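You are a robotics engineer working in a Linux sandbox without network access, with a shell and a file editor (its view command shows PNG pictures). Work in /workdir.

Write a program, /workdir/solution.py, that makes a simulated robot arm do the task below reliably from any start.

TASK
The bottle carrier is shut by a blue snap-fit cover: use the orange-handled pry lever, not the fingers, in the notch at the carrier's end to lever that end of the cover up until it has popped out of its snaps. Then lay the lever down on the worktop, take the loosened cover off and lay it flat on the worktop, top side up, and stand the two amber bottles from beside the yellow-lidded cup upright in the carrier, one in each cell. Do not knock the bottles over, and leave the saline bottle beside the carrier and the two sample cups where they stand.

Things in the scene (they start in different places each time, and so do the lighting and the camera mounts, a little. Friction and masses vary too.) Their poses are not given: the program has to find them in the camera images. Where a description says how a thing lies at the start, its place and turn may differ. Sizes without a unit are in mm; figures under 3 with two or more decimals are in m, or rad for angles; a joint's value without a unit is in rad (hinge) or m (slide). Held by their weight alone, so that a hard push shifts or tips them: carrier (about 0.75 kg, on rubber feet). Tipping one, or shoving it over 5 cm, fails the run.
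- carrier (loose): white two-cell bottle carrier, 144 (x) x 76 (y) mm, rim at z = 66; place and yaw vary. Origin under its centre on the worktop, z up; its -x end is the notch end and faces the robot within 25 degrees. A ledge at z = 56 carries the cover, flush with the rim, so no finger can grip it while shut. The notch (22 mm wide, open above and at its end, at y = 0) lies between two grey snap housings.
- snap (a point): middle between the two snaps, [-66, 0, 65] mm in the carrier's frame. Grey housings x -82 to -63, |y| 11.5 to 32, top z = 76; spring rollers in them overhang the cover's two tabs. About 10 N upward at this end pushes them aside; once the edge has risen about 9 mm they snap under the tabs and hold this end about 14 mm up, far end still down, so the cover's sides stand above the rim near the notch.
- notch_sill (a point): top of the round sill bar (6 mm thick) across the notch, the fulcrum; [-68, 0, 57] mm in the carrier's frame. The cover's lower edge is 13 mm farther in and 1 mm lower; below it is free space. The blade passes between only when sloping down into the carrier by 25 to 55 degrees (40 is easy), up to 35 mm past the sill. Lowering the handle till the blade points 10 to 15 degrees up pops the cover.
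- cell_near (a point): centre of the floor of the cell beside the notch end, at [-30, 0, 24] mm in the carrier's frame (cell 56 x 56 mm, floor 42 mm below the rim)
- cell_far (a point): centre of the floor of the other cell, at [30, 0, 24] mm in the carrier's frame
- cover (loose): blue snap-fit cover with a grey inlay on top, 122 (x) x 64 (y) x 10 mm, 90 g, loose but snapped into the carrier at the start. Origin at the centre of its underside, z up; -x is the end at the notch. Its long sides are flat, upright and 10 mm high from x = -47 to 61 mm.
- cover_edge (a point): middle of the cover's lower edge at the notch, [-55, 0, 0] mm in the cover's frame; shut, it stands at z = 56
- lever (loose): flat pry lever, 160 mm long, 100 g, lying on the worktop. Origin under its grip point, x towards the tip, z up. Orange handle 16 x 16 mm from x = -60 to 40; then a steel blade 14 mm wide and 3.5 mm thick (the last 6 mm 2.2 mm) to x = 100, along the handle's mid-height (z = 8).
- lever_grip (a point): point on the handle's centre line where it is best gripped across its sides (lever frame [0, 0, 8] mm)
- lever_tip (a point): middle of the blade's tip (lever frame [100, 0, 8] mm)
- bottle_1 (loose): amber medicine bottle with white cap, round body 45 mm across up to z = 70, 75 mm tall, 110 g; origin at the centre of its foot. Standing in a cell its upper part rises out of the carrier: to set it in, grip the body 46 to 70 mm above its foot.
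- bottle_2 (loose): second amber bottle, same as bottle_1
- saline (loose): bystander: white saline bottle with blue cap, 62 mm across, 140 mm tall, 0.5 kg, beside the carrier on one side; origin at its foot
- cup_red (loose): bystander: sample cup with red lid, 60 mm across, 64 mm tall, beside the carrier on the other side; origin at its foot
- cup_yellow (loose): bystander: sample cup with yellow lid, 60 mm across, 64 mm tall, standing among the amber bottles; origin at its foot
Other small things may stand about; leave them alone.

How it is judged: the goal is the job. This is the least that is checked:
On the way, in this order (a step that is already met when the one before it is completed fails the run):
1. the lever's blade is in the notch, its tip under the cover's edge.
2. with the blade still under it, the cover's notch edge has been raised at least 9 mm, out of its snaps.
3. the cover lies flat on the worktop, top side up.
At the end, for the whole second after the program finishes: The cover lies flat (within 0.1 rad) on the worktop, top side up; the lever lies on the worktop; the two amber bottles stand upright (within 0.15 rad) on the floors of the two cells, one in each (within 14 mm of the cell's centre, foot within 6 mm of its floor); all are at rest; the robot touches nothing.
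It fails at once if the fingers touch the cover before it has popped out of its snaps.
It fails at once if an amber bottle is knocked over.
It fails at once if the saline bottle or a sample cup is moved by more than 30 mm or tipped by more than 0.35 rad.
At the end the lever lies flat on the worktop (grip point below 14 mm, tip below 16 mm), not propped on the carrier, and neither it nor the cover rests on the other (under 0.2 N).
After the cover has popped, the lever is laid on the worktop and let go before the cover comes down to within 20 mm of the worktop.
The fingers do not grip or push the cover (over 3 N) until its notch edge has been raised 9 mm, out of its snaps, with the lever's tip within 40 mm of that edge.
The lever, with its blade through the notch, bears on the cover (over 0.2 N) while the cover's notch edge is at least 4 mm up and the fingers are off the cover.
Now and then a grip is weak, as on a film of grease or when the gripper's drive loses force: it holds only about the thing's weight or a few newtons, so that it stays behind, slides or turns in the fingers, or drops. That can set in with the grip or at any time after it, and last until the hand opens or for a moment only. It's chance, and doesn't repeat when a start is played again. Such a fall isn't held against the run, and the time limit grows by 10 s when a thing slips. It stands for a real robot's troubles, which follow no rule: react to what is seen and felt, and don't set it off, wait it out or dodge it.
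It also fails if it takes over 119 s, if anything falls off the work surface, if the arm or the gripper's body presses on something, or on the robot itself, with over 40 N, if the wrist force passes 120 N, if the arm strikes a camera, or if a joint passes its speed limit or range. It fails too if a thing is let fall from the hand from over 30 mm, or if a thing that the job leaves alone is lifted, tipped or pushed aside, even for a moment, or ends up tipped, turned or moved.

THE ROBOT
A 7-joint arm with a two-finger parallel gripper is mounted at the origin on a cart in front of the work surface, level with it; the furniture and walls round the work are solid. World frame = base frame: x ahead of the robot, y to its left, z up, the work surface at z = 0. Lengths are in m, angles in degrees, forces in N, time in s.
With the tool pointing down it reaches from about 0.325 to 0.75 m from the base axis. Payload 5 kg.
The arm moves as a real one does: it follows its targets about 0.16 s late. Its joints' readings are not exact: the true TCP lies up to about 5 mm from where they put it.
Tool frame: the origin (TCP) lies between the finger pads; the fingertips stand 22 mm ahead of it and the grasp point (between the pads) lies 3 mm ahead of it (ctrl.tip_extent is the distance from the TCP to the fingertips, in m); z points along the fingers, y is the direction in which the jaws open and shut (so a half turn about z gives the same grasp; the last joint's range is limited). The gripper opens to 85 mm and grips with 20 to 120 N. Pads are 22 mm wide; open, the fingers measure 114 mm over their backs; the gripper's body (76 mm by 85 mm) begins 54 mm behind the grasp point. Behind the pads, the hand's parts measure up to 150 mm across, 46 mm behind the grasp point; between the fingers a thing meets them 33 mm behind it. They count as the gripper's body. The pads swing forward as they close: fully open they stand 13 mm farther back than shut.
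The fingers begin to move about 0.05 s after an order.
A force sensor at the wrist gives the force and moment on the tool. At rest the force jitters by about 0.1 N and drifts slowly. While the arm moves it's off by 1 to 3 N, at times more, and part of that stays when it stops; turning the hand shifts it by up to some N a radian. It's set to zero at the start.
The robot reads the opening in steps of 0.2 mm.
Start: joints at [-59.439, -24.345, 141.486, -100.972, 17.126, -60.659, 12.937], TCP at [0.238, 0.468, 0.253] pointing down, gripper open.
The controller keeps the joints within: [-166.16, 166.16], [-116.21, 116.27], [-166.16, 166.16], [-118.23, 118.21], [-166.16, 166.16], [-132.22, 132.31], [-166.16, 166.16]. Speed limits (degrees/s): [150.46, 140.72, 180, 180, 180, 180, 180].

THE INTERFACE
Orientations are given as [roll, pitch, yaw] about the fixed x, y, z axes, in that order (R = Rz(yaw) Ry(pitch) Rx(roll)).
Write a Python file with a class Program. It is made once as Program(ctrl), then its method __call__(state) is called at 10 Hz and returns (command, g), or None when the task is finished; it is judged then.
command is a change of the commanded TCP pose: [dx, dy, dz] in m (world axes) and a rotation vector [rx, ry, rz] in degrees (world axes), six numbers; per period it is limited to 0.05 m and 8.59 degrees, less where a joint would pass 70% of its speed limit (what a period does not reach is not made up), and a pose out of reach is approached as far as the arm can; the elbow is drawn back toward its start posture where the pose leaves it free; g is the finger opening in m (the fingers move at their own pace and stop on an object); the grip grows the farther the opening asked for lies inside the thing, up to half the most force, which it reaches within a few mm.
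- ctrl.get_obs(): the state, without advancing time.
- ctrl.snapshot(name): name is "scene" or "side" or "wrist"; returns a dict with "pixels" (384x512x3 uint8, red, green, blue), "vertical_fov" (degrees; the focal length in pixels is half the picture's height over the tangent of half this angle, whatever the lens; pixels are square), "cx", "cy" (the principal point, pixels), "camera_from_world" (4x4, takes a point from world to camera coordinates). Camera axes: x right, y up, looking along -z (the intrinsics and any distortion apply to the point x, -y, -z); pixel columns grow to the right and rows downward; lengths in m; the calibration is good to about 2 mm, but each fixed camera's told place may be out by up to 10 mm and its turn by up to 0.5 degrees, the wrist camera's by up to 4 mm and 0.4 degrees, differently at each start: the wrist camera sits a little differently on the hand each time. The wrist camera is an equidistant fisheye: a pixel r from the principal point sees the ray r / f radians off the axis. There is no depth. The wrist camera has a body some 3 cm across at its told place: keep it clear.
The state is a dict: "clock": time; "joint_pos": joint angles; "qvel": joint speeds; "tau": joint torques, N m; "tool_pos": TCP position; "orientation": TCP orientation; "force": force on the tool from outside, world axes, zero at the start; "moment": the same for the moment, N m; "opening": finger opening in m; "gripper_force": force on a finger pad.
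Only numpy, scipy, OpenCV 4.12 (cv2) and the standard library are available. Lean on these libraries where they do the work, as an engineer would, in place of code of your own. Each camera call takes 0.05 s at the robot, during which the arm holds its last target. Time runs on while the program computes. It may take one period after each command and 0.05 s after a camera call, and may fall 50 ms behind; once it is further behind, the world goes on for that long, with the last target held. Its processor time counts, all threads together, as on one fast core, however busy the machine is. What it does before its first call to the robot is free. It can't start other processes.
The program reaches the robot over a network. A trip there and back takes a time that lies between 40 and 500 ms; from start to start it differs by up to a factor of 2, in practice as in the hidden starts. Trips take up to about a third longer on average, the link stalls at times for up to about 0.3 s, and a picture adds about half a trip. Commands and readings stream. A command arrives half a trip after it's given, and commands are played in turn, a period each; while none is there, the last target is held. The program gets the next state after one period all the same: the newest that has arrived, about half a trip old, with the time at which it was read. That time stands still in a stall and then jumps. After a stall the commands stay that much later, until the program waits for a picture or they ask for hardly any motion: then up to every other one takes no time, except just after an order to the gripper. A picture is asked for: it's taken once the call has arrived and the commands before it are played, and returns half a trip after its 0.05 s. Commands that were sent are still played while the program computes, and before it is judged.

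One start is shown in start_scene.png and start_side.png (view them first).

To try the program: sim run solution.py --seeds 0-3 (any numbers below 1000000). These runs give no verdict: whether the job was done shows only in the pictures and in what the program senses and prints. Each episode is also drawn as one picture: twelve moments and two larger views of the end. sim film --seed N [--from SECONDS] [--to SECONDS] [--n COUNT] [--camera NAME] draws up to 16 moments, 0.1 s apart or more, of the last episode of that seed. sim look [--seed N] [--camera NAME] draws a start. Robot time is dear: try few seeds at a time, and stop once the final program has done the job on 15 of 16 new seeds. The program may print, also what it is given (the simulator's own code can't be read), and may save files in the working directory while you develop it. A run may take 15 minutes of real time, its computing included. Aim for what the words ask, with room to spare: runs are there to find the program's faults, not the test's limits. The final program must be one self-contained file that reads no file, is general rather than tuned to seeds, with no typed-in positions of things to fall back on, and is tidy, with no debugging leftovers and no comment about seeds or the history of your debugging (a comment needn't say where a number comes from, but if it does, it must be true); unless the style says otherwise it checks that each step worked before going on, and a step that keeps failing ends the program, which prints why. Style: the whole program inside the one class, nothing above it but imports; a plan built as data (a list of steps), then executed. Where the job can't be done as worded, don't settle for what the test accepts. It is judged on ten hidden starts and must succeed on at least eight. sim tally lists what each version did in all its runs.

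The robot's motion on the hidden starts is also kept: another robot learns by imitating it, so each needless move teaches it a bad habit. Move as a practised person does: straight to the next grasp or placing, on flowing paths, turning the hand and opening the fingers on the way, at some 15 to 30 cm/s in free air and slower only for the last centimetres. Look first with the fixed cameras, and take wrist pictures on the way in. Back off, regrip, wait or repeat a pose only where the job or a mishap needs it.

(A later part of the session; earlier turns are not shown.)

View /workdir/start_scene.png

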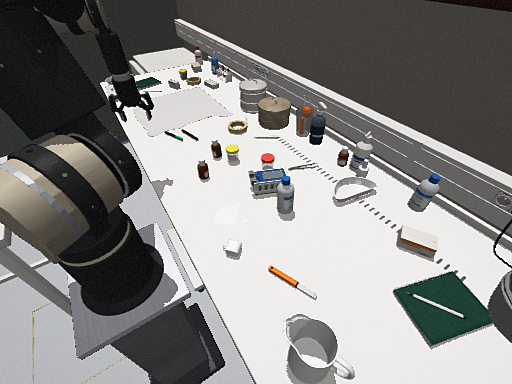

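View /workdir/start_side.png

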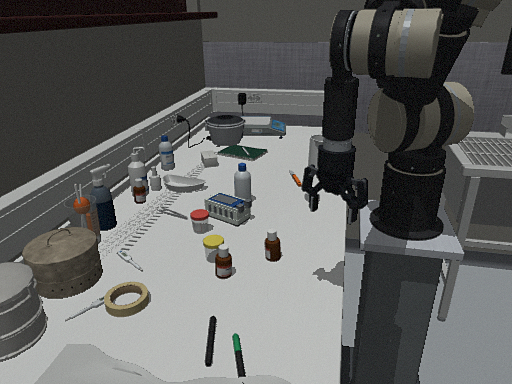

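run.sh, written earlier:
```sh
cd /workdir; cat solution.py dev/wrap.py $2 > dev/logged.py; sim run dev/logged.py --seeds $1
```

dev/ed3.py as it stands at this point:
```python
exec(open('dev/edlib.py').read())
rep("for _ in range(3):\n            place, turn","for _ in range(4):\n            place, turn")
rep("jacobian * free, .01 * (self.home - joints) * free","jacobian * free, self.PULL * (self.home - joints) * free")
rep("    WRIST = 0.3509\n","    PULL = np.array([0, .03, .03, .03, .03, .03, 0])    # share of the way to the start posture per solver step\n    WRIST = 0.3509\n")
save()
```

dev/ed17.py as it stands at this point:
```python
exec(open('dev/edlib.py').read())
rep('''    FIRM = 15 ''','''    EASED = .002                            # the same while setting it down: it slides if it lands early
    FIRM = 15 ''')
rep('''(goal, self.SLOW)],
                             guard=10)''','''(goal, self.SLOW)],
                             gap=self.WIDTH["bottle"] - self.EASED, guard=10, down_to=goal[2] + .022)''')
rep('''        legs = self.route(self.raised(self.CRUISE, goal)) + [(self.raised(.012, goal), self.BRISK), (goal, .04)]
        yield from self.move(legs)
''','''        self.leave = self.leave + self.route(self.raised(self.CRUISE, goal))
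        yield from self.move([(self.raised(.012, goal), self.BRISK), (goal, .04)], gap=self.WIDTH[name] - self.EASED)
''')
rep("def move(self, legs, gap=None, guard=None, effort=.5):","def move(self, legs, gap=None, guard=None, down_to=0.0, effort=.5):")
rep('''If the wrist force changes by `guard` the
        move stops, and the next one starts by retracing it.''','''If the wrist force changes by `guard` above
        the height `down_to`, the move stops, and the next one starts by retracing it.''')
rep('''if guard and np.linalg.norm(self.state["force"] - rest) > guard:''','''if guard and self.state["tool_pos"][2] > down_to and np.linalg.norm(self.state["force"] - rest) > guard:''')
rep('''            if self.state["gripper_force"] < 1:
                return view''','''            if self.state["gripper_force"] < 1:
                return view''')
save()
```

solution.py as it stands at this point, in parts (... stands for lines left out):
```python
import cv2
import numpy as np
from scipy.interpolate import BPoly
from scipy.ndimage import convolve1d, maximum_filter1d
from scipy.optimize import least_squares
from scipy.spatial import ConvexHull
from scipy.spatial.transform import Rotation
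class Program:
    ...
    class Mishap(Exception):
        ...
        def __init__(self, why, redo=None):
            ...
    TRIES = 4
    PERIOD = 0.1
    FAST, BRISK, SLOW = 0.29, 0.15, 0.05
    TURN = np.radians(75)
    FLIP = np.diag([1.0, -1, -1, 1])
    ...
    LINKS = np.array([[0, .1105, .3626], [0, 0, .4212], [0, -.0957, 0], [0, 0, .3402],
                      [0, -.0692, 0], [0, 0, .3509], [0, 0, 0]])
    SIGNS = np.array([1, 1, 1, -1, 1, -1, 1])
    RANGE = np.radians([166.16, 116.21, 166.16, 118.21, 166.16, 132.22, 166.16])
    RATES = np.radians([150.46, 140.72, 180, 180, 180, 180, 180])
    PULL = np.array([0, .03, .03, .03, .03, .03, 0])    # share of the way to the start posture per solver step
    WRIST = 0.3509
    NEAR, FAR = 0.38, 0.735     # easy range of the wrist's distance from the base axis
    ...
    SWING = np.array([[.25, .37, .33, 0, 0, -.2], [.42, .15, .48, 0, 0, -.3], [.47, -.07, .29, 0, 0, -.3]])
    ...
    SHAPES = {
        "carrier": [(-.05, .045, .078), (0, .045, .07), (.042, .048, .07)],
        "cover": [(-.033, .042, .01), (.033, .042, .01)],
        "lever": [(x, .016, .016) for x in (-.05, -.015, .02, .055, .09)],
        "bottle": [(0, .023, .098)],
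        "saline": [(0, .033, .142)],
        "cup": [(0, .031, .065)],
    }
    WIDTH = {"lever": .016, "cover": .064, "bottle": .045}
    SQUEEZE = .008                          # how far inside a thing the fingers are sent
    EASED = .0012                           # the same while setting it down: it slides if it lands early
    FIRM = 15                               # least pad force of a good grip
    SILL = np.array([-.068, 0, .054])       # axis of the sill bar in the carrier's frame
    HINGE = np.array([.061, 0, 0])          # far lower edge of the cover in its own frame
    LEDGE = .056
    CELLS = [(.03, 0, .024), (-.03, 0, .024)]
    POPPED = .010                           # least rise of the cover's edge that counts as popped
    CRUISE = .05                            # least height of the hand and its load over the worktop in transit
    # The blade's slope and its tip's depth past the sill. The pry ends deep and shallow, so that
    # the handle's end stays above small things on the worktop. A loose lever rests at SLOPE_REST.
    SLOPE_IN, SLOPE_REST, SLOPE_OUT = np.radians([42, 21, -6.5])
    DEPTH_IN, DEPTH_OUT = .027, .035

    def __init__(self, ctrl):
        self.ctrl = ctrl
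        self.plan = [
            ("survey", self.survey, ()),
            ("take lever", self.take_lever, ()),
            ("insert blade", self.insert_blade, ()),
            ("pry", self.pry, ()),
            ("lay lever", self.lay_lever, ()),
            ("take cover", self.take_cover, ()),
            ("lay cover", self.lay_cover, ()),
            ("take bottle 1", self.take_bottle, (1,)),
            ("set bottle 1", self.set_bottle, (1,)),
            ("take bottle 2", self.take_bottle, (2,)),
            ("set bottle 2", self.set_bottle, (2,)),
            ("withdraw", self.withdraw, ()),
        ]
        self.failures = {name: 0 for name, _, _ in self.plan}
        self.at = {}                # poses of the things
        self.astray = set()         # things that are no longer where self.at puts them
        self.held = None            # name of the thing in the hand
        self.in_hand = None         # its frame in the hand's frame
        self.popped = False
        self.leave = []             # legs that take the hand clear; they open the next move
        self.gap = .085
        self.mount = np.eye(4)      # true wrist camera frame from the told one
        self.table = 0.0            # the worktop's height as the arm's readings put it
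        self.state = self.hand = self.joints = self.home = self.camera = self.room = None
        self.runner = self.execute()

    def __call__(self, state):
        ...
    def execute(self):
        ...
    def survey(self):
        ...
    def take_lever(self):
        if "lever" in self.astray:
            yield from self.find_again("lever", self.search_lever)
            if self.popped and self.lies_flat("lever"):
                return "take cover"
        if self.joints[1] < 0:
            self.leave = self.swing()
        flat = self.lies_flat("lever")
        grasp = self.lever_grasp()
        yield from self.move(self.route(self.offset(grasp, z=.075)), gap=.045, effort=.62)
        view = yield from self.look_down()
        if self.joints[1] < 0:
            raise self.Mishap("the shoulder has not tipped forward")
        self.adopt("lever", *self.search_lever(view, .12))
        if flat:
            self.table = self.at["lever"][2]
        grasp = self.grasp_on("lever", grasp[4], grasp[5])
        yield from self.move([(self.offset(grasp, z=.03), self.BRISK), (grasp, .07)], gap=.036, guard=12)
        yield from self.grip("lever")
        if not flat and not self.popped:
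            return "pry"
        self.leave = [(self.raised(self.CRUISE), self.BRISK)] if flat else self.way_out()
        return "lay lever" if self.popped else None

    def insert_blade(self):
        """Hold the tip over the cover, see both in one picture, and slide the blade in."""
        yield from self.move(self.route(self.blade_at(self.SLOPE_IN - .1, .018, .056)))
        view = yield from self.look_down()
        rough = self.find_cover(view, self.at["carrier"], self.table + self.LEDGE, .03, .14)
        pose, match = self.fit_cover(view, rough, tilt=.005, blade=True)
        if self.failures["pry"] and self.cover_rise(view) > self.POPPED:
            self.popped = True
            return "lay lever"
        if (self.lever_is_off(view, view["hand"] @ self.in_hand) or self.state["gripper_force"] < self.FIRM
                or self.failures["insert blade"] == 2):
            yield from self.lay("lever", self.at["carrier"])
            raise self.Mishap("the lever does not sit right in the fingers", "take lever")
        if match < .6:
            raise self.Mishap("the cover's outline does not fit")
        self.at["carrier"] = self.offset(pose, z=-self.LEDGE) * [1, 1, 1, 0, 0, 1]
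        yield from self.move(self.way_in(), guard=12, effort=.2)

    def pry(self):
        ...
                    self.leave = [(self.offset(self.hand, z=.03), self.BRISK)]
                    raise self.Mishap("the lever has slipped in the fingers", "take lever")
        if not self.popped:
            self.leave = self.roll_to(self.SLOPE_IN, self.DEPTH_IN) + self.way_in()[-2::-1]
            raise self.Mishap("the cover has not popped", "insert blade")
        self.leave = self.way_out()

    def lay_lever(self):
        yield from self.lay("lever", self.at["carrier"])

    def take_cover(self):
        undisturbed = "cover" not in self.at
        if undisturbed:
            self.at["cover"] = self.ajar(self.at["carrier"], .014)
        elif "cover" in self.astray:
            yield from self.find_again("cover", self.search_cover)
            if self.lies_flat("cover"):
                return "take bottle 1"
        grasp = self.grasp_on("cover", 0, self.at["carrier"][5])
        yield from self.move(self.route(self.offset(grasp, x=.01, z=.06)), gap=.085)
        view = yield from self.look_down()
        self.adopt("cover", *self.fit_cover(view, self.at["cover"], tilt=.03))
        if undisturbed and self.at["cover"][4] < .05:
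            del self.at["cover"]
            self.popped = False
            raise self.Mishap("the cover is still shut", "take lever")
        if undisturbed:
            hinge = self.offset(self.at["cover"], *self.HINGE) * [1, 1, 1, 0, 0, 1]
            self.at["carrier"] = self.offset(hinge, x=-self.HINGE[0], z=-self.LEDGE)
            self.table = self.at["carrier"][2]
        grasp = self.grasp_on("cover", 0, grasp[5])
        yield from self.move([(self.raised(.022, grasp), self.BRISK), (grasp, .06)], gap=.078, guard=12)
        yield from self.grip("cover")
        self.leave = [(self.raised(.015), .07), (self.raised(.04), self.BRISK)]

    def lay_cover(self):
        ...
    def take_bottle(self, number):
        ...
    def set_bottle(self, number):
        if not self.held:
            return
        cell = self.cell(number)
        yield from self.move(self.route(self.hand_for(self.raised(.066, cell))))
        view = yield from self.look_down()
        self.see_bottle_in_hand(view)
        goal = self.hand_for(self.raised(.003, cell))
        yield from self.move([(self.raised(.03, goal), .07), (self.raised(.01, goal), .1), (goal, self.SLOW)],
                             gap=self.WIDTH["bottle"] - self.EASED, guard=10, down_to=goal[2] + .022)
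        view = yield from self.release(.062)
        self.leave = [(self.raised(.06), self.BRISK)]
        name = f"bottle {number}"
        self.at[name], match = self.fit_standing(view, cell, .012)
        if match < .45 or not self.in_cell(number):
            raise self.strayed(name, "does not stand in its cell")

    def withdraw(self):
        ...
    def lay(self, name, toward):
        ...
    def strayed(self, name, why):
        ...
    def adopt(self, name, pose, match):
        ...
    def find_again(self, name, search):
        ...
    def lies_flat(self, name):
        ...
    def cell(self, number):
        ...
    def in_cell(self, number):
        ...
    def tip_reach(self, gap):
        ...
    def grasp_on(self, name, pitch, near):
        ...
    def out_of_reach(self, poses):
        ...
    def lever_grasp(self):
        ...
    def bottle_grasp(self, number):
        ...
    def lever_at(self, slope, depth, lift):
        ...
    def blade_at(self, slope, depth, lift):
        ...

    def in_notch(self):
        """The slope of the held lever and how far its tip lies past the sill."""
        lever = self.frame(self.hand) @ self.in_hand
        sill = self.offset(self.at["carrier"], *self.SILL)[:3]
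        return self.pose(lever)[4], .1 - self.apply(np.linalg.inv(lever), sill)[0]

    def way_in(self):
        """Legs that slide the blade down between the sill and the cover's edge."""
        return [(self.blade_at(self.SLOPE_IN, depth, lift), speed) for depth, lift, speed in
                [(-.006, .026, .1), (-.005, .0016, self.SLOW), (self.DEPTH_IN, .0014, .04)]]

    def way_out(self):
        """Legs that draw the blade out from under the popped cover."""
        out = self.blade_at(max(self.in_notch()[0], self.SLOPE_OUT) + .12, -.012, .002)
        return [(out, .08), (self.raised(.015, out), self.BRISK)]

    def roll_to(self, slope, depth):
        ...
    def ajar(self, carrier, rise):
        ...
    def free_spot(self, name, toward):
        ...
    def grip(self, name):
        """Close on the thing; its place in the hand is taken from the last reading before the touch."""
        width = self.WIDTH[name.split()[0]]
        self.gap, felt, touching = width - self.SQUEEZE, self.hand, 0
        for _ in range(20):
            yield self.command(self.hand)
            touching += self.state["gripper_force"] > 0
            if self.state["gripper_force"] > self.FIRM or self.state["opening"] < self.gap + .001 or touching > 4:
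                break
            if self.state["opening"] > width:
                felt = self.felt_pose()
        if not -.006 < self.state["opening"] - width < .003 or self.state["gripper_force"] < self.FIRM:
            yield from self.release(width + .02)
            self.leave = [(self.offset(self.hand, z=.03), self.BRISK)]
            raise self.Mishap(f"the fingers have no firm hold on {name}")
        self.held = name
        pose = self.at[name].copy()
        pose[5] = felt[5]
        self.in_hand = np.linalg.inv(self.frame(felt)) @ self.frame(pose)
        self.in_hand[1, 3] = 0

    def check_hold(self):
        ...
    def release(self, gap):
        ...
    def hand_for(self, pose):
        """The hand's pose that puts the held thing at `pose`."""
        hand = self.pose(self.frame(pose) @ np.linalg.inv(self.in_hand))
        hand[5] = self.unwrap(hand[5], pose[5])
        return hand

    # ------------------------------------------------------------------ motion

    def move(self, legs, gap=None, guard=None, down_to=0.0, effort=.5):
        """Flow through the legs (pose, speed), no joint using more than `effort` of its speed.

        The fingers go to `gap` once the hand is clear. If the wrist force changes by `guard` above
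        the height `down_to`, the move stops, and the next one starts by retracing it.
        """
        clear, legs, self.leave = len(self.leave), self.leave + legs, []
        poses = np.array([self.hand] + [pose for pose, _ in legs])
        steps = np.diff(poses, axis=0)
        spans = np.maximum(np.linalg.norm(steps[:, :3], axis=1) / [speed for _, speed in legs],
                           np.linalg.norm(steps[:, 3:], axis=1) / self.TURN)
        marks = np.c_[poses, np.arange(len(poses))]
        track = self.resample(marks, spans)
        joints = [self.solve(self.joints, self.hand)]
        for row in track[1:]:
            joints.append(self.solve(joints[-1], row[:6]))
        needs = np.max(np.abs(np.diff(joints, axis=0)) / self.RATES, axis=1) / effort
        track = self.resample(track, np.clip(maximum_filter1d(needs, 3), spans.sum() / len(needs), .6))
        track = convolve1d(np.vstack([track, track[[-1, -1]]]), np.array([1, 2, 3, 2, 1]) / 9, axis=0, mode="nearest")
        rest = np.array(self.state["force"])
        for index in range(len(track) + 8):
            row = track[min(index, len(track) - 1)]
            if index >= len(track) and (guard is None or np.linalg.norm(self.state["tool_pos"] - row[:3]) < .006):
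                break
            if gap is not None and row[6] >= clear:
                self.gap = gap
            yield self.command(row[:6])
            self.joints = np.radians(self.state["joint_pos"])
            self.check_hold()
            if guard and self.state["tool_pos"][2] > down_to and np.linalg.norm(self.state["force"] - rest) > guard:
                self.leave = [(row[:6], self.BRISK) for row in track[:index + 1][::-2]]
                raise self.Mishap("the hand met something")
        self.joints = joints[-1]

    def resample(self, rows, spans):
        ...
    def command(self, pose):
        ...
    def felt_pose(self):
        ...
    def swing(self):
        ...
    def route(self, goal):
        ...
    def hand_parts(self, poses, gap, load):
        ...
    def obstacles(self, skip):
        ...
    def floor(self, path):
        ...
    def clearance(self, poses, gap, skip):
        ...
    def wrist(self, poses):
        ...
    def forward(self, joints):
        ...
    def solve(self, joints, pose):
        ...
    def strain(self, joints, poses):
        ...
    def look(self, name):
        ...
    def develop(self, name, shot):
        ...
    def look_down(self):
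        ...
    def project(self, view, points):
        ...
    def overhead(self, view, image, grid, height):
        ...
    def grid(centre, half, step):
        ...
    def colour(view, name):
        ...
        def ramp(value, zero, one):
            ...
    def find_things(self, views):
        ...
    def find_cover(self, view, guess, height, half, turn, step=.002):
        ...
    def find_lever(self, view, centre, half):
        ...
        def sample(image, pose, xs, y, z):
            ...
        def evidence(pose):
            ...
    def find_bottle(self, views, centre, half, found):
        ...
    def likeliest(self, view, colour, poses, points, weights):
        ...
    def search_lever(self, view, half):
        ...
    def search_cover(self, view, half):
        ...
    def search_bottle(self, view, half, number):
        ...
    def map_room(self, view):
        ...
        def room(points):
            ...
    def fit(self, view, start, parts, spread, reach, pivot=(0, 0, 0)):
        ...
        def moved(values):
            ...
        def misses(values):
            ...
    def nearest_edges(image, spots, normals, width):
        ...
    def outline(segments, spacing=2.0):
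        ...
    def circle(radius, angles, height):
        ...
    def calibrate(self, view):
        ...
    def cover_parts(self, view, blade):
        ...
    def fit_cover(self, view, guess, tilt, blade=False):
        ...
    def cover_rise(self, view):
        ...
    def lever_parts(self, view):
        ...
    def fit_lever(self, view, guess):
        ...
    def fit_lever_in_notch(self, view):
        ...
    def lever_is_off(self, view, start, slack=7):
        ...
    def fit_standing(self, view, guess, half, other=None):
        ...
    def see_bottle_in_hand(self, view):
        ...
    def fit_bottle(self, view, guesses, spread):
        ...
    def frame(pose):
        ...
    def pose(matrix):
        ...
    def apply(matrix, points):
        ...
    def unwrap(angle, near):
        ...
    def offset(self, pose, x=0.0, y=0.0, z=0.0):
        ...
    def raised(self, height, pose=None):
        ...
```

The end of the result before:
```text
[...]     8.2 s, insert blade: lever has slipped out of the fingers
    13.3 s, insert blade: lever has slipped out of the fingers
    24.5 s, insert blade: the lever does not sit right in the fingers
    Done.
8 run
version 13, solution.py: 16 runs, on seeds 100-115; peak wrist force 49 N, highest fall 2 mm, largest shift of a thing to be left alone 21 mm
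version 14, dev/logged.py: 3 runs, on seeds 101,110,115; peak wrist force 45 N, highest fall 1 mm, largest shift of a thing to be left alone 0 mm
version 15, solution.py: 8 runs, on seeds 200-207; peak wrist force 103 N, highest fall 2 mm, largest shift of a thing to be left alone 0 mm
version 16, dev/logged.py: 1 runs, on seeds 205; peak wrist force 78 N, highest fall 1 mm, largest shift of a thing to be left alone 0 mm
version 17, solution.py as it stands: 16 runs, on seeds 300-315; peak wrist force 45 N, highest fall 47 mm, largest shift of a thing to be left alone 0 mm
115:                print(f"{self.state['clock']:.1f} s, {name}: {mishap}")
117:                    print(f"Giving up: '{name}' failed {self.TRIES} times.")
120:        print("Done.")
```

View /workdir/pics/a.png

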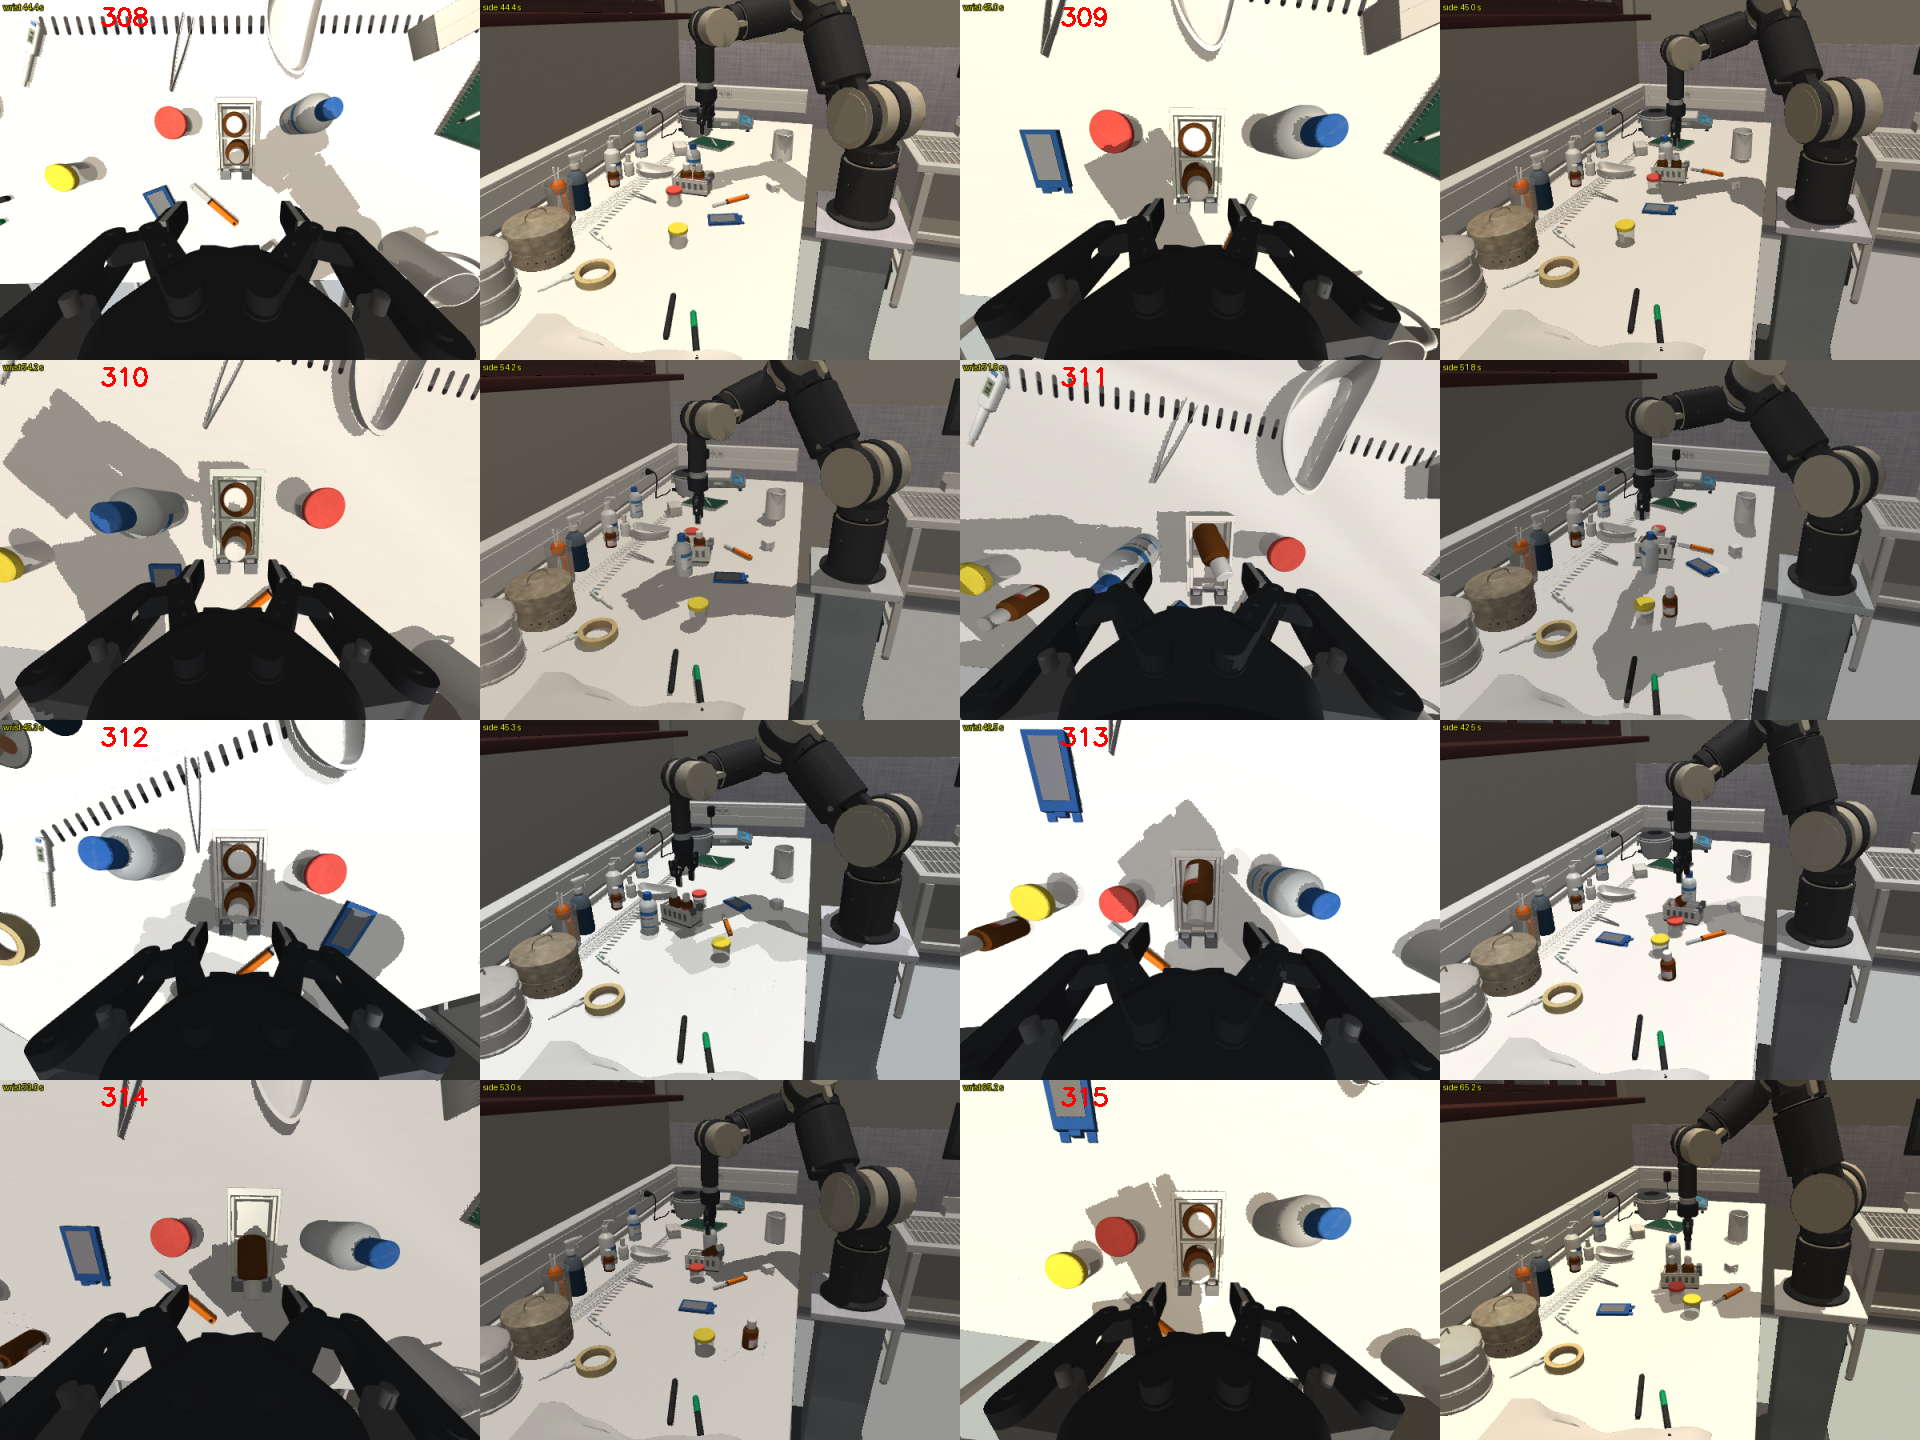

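```bash
cd /workdir && f(){ cp $(sim film --seed $1 --from $2 --to $3 --n $4 --camera wrist | cut -d' ' -f2) pics/$5.png; }; f 313 32.4 34.6 12 c; f 308 30.4 32.6 12 b; f 314 8 44 16 d; f 315 6.5 25 16 e; python3 -c "
import cv2,numpy as np
cv2.imwrite('pics/c.png',np.vstack([cv2.imread('pics/c.png'),cv2.imread('pics/b.png')]))"
```

View /workdir/pics/c.png

View /workdir/pics/d.png

View /workdir/pics/e.png

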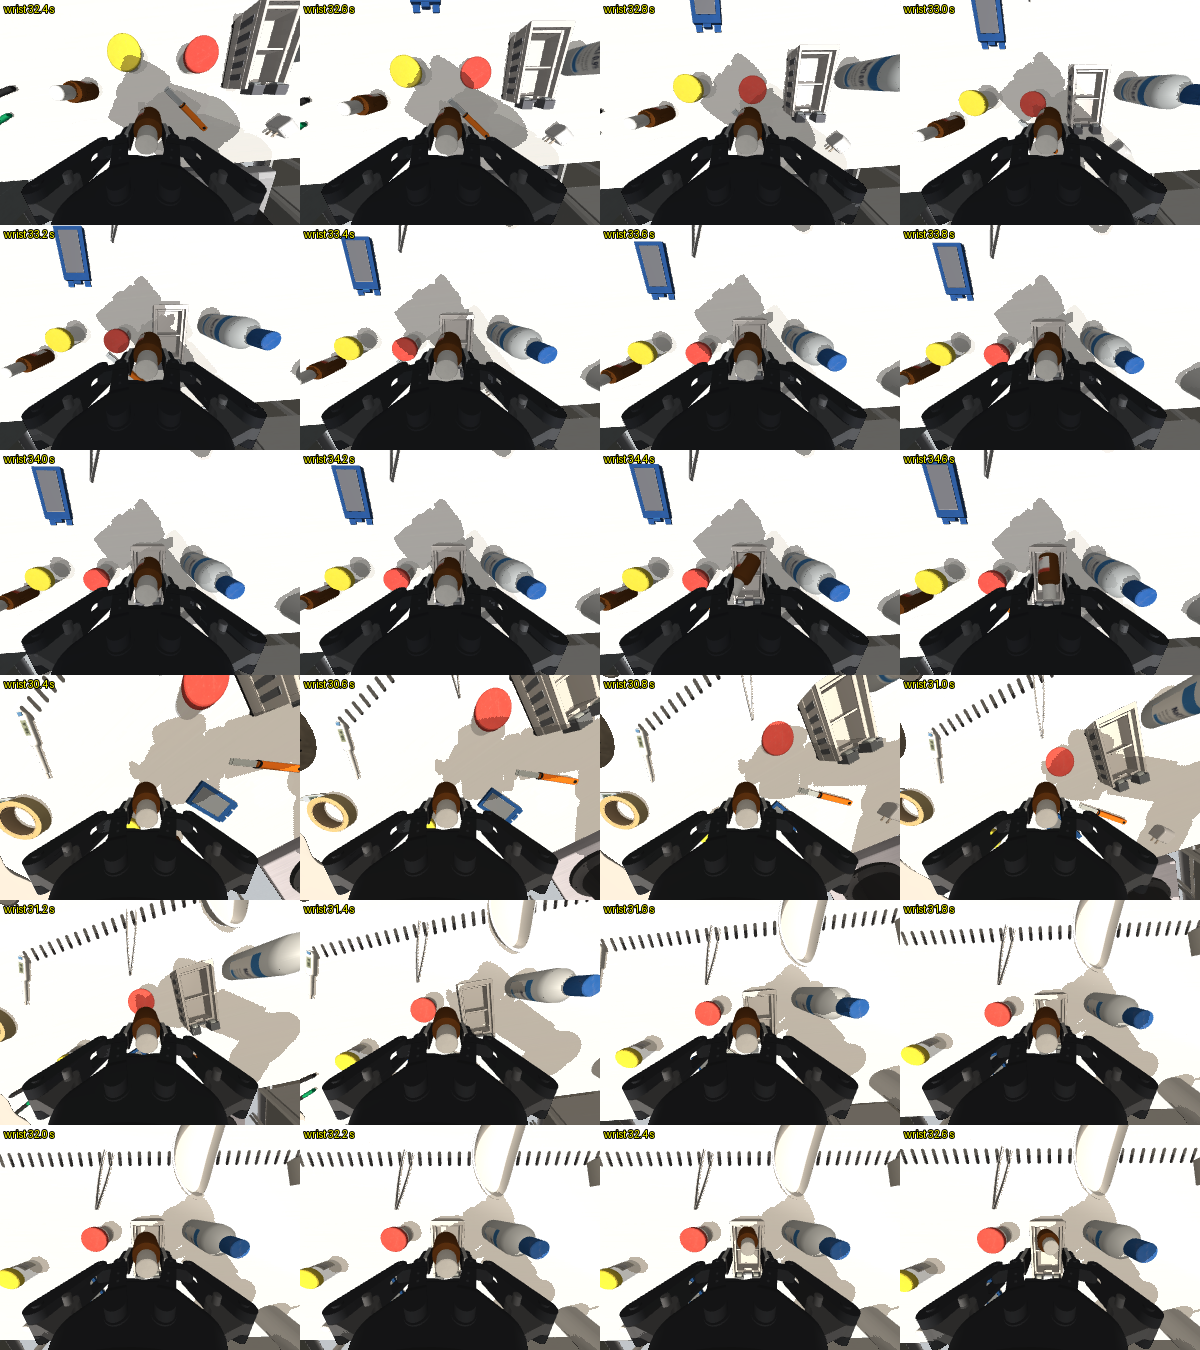

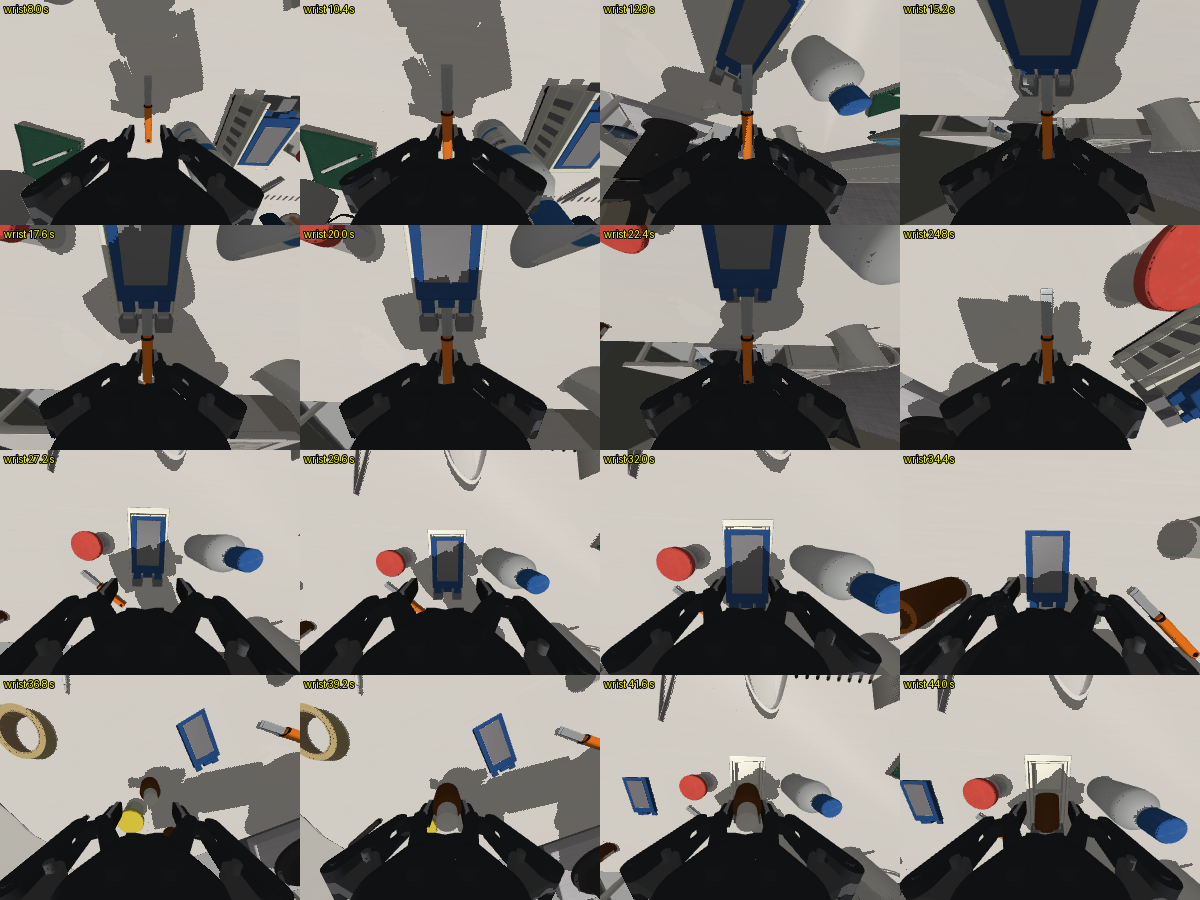

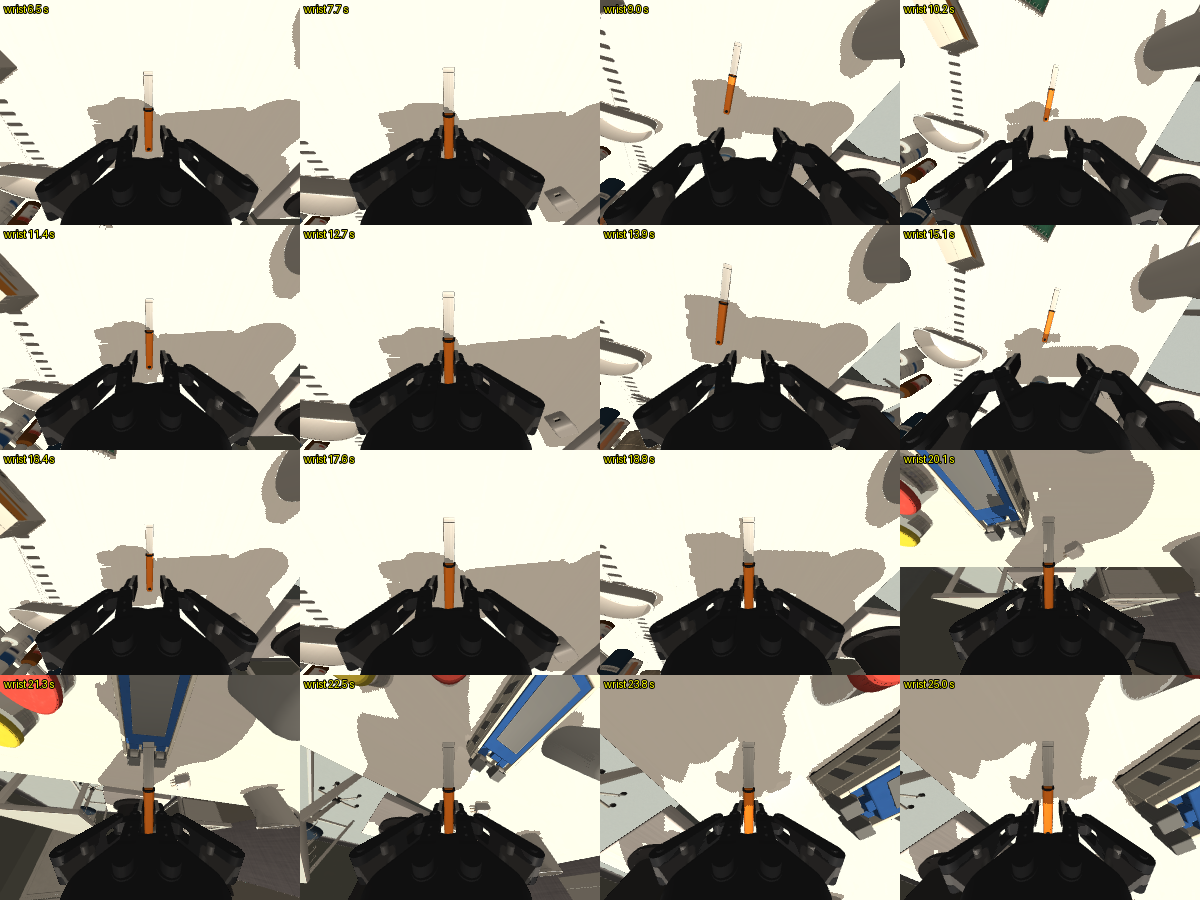

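```bash
cd /workdir && cp dev/v15_solution.py solution.py && cat > dev/ed18.py <<'EOF'
exec(open('dev/edlib.py').read())
rep('''    SQUEEZE = .008                          # how far inside a thing the fingers are sent
''','''    # How far inside a thing the fingers are sent. A bottle is held lightly, so that it slides
    # between the pads if it lands early.
    SQUEEZE = {"lever": .008, "cover": .008, "bottle": .003}
''')
rep("width - self.SQUEEZE,","width - self.SQUEEZE[name.split()[0]],")
rep('''            touching += self.state["gripper_force"] > 0
            if self.state["gripper_force"] > self.FIRM or self.state["opening"] < self.gap + .001 or touching > 4:
''','''            closed += self.state["opening"] < width
            if self.state["gripper_force"] > self.FIRM or closed > 4:
''')
rep("felt, touching =","felt, closed =")
rep('''(goal, self.SLOW)],
                             guard=10)''','''(goal, self.SLOW)],
                             guard=10, down_to=goal[2] + .022)''')
rep("def move(self, legs, gap=None, guard=None, effort=.5):","def move(self, legs, gap=None, guard=None, down_to=0.0, effort=.5):")
rep('''If the wrist force changes by `guard` the
        move stops, and the next one starts by retracing it.''','''If the wrist force changes by `guard` above
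        the height `down_to`, the move stops, and the next one starts by retracing it.''')
rep('''if guard and np.linalg.norm(self.state["force"] - rest) > guard:''','''if guard and self.state["tool_pos"][2] > down_to and np.linalg.norm(self.state["force"] - rest) > guard:''')
save()
EOF
python3 dev/ed18.py; touch dev/verbose; bash dev/run.sh 314,315 | cut -c1-120
```

```text
seed 314: ran (51.49 s, 0.36 s of it while the program computed)
  peaks (forces smoothed over 0.04 s; joint_speed as a share of its limit): {'wrist_N': 28.35, 'joint_speed': 0.59}
  printed:
      0.0 survey
          fit [-1.4  1.   2.4] [-0. -0. -0.] [1.] z 377.2
      1.1 take lever
    log e7c66
          fit [ 2.  -0.3  2.6] [0.  0.  0.2] [1. 1. 1. 1.] z 2.6
          fit [ 0.1 -0.   0.2] [ 0.  0. -0.] [1. 1. 1. 1.] z 2.8
          fit [-0.8 -0.1 -6.2] [0.  0.  0.2] [1.  0.5 0.  1. ] z -6.2
          fit [ 0.4 -0.  -0.7] [0. 0. 0.] [1.  0.5 0.  1. ] z -6.9
      9.6 insert blade
          fit [-0.9 -0.5 -1.3] [ 0.  -0.1 -1.1] [1.] z 57.5
          fit [-0.2  0.1 -1.2] [ 0.   0.5 -0.1] [1. 1.] z 143.6
      15.5 pry
          fit [ 1.7 -0.7  7. ] [-0.   6.5  0.2] [1.] z 64.5
          fit [ 1.4 -0.7  3.4] [-0.   3.1  0.2] [1.] z 64.5
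          fit [ 1.3 -0.7 -0.3] [-0.  -0.3  0.2] [1.] z 64.4
          fit [ 0.1  0.1 -0.8] [ 0.   0.2 -0.2] [0.97 1.  ] z 48.2
      19.3 lay lever
          fit [ 0.9 -0.1 -1.4] [-0.  -0.8 -0. ] [1. 1.] z 1.4
      22.3 take cover
          fit [ 0.1 -2.2 -0.5] [-0.3 -0.8  1.9] [1.] z 64.4
      26.0 lay cover
          fit [ 0.2 -0.3 -0.4] [-0.2  0.2 -0.2] [1.] z 1.6
      29.4 take bottle 1
          fit [-3.5  2.4 -0.2] [0. 0. 0.] [1. 1.] z 1.8
      33.1 set bottle 1
          fit [ 0.5 -0.3  0.9] [ 0.  0. -0.] [0.81 1.  ] z 94.7
          fit [-5.7 -0.7  0.5] [0. 0. 0.] [1. 1.] z 26.5
      38.2 take bottle 2
          fit [-4.1 -0.6 -0.2] [0. 0. 0.] [1. 1.] z 1.8
      43.3 set bottle 2
          fit [ 0.3 -0.1 -0.1] [-0.  0. -0.] [0.88 1.  ] z 94.0
          fit [-6.3 -0.3  0.5] [0. 0. 0.] [1. 1.] z 26.5
      49.0 withdraw
    Done.
seed 315: ran (45.83 s, 0.32 s of it while the program computed)
  peaks (forces smoothed over 0.04 s; joint_speed as a share of its limit): {'wrist_N': 21.88, 'joint_speed': 0.49}
  printed:
      0.0 survey
          fit [ 1.  -0.2 -0.8] [ 0.  -0.  -0.1] [1.] z 374.5
      1.0 take lever
    log c830c
          fit [ 2.9 -0.3  2.2] [ 0.   0.  -1.3] [1. 1. 1. 1.] z 2.2
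          fit [ 0.1 -0.   0.2] [ 0.  0. -0.] [1. 1. 1. 1.] z 2.3
          fit [ 10.7  -1.5 -19.5] [ 0.   0.  -1.3] [1.  0.5 0.  1. ] z -19.5
          fit [0.  0.  0.1] [ 0.  0. -0.] [1.  0.5 0.  1. ] z -19.4
      7.5 insert blade
          fit [-1.1 -0.7 -0.8] [-0.  -0.  -1.8] [1.] z 57.5
          fit [-1.1  0.1 -1.1] [-0.   0.8  0.1] [1. 1.] z 145.8
      12.5 pry
          fit [ 2.9 -0.7  6.8] [0.  6.3 0. ] [1.] z 64.3
          fit [ 2.5 -0.7  3.2] [0.  2.9 0. ] [1.] z 64.3
          fit [ 2.4 -0.7 -0.4] [ 0.  -0.4  0. ] [1.] z 64.2
          fit [-1.5  0.1 -1.5] [0.  1.  0.2] [1. 1.] z 47.8
      16.3 lay lever
          fit [-1.3  1.5 -5. ] [ 0.  -1.4  2. ] [1. 1.] z -2.6
      19.3 take cover
          fit [ 1.8 -0.8 -0.2] [ 0.7 -1.2 -0.6] [1.] z 64.5
      23.0 lay cover
          fit [-0.1  0.2 -0.6] [0.3 0.3 0.4] [1.] z 1.7
      26.4 take bottle 1
          fit [-6.1 -1.3  0.2] [0. 0. 0.] [0.88 0.94] z 2.6
      30.1 set bottle 1
          fit [ 1.  -0.3  0.3] [-0.  0.  0.] [0.88 0.81] z 94.6
          fit [ 0.9 -0.3  7.1] [-0.  0.  0.] [0.88 0.81] z 94.5
          fit [ 0.9 -0.3 14.1] [-0.  0.  0.] [0.88 0.81] z 94.5
          fit [ 0.9 -0.3 21.2] [-0.  0.  0.] [0.88 0.81] z 94.5
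          fit [-7.2 -0.3  1.7] [0. 0. 0.] [0.94 0.75] z 28.1
      34.4 take bottle 2
          fit [0.8 0.4 0.3] [0. 0. 0.] [1.   0.94] z 2.7
      38.6 set bottle 2
          fit [ 0.7 -0.  -0.6] [-0.  0.  0.] [0.75 0.81] z 94.0
          fit [ 0.7 -0.   6.3] [-0.  0.  0.] [0.75 0.81] z 93.9
          fit [ 0.7 -0.  13.3] [-0.  0.  0.] [0.75 0.81] z 93.8
          fit [ 0.7 -0.  20.3] [-0.  0.  0.] [0.75 0.81] z 93.9
          fit [-1.6  0.5  1.9] [0. 0. 0.] [1.   0.75] z 28.3
      43.4 withdraw
    Done.
seed 314 drawn, picture: /workdir/pics/film_80_314.png
seed 315 drawn, picture: /workdir/pics/film_80_315.png
2 run
```

```bash
cd /workdir && cat > dev/ed19.py <<'EOF'
exec(open('dev/edlib.py').read())
rep("TRIES = 4","TRIES = 5")
rep('''        self.popped = False
        self.leave''','''        self.popped = False
        self.insertions = 0         # how often the blade has been offered to the notch with this grip
        self.leave''')
rep('''        yield from self.grip("lever")
''','''        yield from self.grip("lever")
        self.insertions = 0
''')
rep('''self.failures["insert blade"] == 2''','''self.insertions == 2''')
between('''        yield from self.move(self.way_in(), guard=12''','''    def lay_lever''','''        self.insertions += 1
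        stations = [(-.006, .026, .1), (-.005, .0016, self.SLOW), (self.DEPTH_IN, .0014, .04)]
        yield from self.move([(self.blade_at(self.SLOPE_IN, depth, lift), speed) for depth, lift, speed in stations],
                             guard=12, effort=.2)

    def pry(self):
        yield from self.move(self.roll_to(self.SLOPE_OUT, self.DEPTH_OUT), guard=30, effort=.25)
        view = yield from self.look_down()
        rise = self.cover_rise(view)
        self.popped = rise > self.POPPED
        if self.lever_is_off(view, view["hand"] @ self.in_hand) or .003 < rise <= self.POPPED:
            pose, match = self.fit_lever_in_notch(view)
            if match > .5 and self.popped:
                self.in_hand = np.linalg.inv(view["hand"]) @ self.frame(pose)
            elif match > .5:
                yield from self.release(.045)
                self.leave = [(self.raised(self.CRUISE), self.BRISK)]
                raise self.strayed("lever", "has shifted in the fingers before the cover popped")
        if not self.popped:
            out = self.blade_at(self.SLOPE_IN, -.025, .0014)
            self.leave = self.roll_to(self.SLOPE_IN, self.DEPTH_IN) + [(out, .08), (self.raised(.03, out), self.BRISK)]
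            raise self.Mishap("the cover has not popped", "insert blade")
        self.leave = self.way_out()

''')
between("    def way_in(self):","    def way_out","")
rep('''        undisturbed = "cover" not in self.at
        if undisturbed:
''','''        if "cover" not in self.at:
''')
between('''        if undisturbed and self.at["cover"][4] < .05:''','''        grasp = self.grasp_on("cover", 0, grasp[5])''','''        if not self.failures["lay cover"]:
            # Not yet lifted, the cover still has its far end in its seat and so tells the carrier's place.
            if self.at["cover"][4] < .05:
                del self.at["cover"]
                self.popped = False
                raise self.Mishap("the cover is still shut", "take lever")
            hinge = self.offset(self.at["cover"], *self.HINGE) * [1, 1, 1, 0, 0, 1]
            self.at["carrier"] = self.offset(hinge, x=-self.HINGE[0], z=-self.LEDGE)
            self.table = self.at["carrier"][2]
''')
rep(" A loose lever rests at SLOPE_REST."," The blade meets the cover at SLOPE_TOUCH.")
rep("SLOPE_REST","SLOPE_TOUCH")
save()
EOF
python3 dev/ed19.py; awk 'length>120' solution.py; python3 -m pyflakes solution.py; rm -f dev/verbose
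cat > dev/i2.py <<'EOF'

Logged = Program
class Program(Logged):
    def cover_rise(s,view):
        r=super().cover_rise(view); print('    rise',round(r*1e3,1))
        return 0 if not s.failures['pry'] else r
    def see_bottle_in_hand(s,view):
        super().see_bottle_in_hand(view)
        if s.held=='bottle 2': s.in_hand[2,3]+=.010
EOF
cat > dev/i3.py <<'EOF'

Logged = Program
class Program(Logged):
    def roll_to(s,slope,depth):
        return super().roll_to(slope if s.failures['pry'] else .03,depth)
    def cover_rise(s,view):
        r=super().cover_rise(view); print('    rise',round(r*1e3,1)); return r
EOF
bash dev/run.sh 308 dev/i2.py; bash dev/run.sh 313 dev/i3.py; sim tally | tail -3
```

```text
seed 308: ran (49.48 s, 0.82 s of it while the program computed)
  peaks (forces smoothed over 0.04 s; joint_speed as a share of its limit): {'wrist_N': 43.81, 'joint_speed': 0.55}
  printed:
      0.0 survey
      0.8 take lever
    log b7f57
      7.7 insert blade
      12.8 pry
        rise 13.6
    16.7 s, pry: the cover has not popped
      16.7 insert blade
        rise 10.8
      19.7 lay lever
      22.9 take cover
      26.3 lay cover
      29.5 take bottle 1
    33.8 s, take bottle 1: the fingers have no firm hold on bottle 1
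      33.8 take bottle 1
      36.8 set bottle 1
    39.9 s, set bottle 1: the hand met something
      39.9 set bottle 1
    42.9 s, set bottle 1: bottle 1 does not stand in its cell
      42.9 take bottle 1
    44.6 s, take bottle 1: bottle 1 is not to be found in a pose that can be gripped
      44.6 take bottle 1
    45.8 s, take bottle 1: bottle 1 is not to be found in a pose that can be gripped
      45.8 take bottle 1
    46.9 s, take bottle 1: bottle 1 is not to be found in a pose that can be gripped
      46.9 take bottle 1
    48.1 s, take bottle 1: bottle 1 is not to be found in a pose that can be gripped
    Giving up: 'take bottle 1' failed 5 times.
seed 308 drawn, picture: /workdir/pics/film_81_308.png
1 run
seed 313: ran (56.26 s, 0.59 s of it while the program computed)
  peaks (forces smoothed over 0.04 s; joint_speed as a share of its limit): {'wrist_N': 30.51, 'joint_speed': 0.49}
  printed:
      0.0 survey
      1.4 take lever
    log 63a72
      8.3 insert blade
      13.1 pry
        rise 4.8
    17.3 s, pry: lever has shifted in the fingers before the cover popped
      17.3 take lever
      22.1 pry
        rise 12.3
      24.2 lay lever
      27.3 take cover
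      31.1 lay cover
      34.4 take bottle 1
      38.7 set bottle 1
      43.3 take bottle 2
      48.4 set bottle 2
      53.7 withdraw
    Done.
seed 313 drawn, picture: /workdir/pics/film_82_313.png
1 run
version 19, dev/logged.py: 1 runs, on seeds 308; peak wrist force 44 N, highest fall 6 mm, largest shift of a thing to be left alone 0 mm
version 20, dev/logged.py: 1 runs, on seeds 313; peak wrist force 30 N, highest fall 1 mm, largest shift of a thing to be left alone 0 mm
The program as it stands hasn't run.
```

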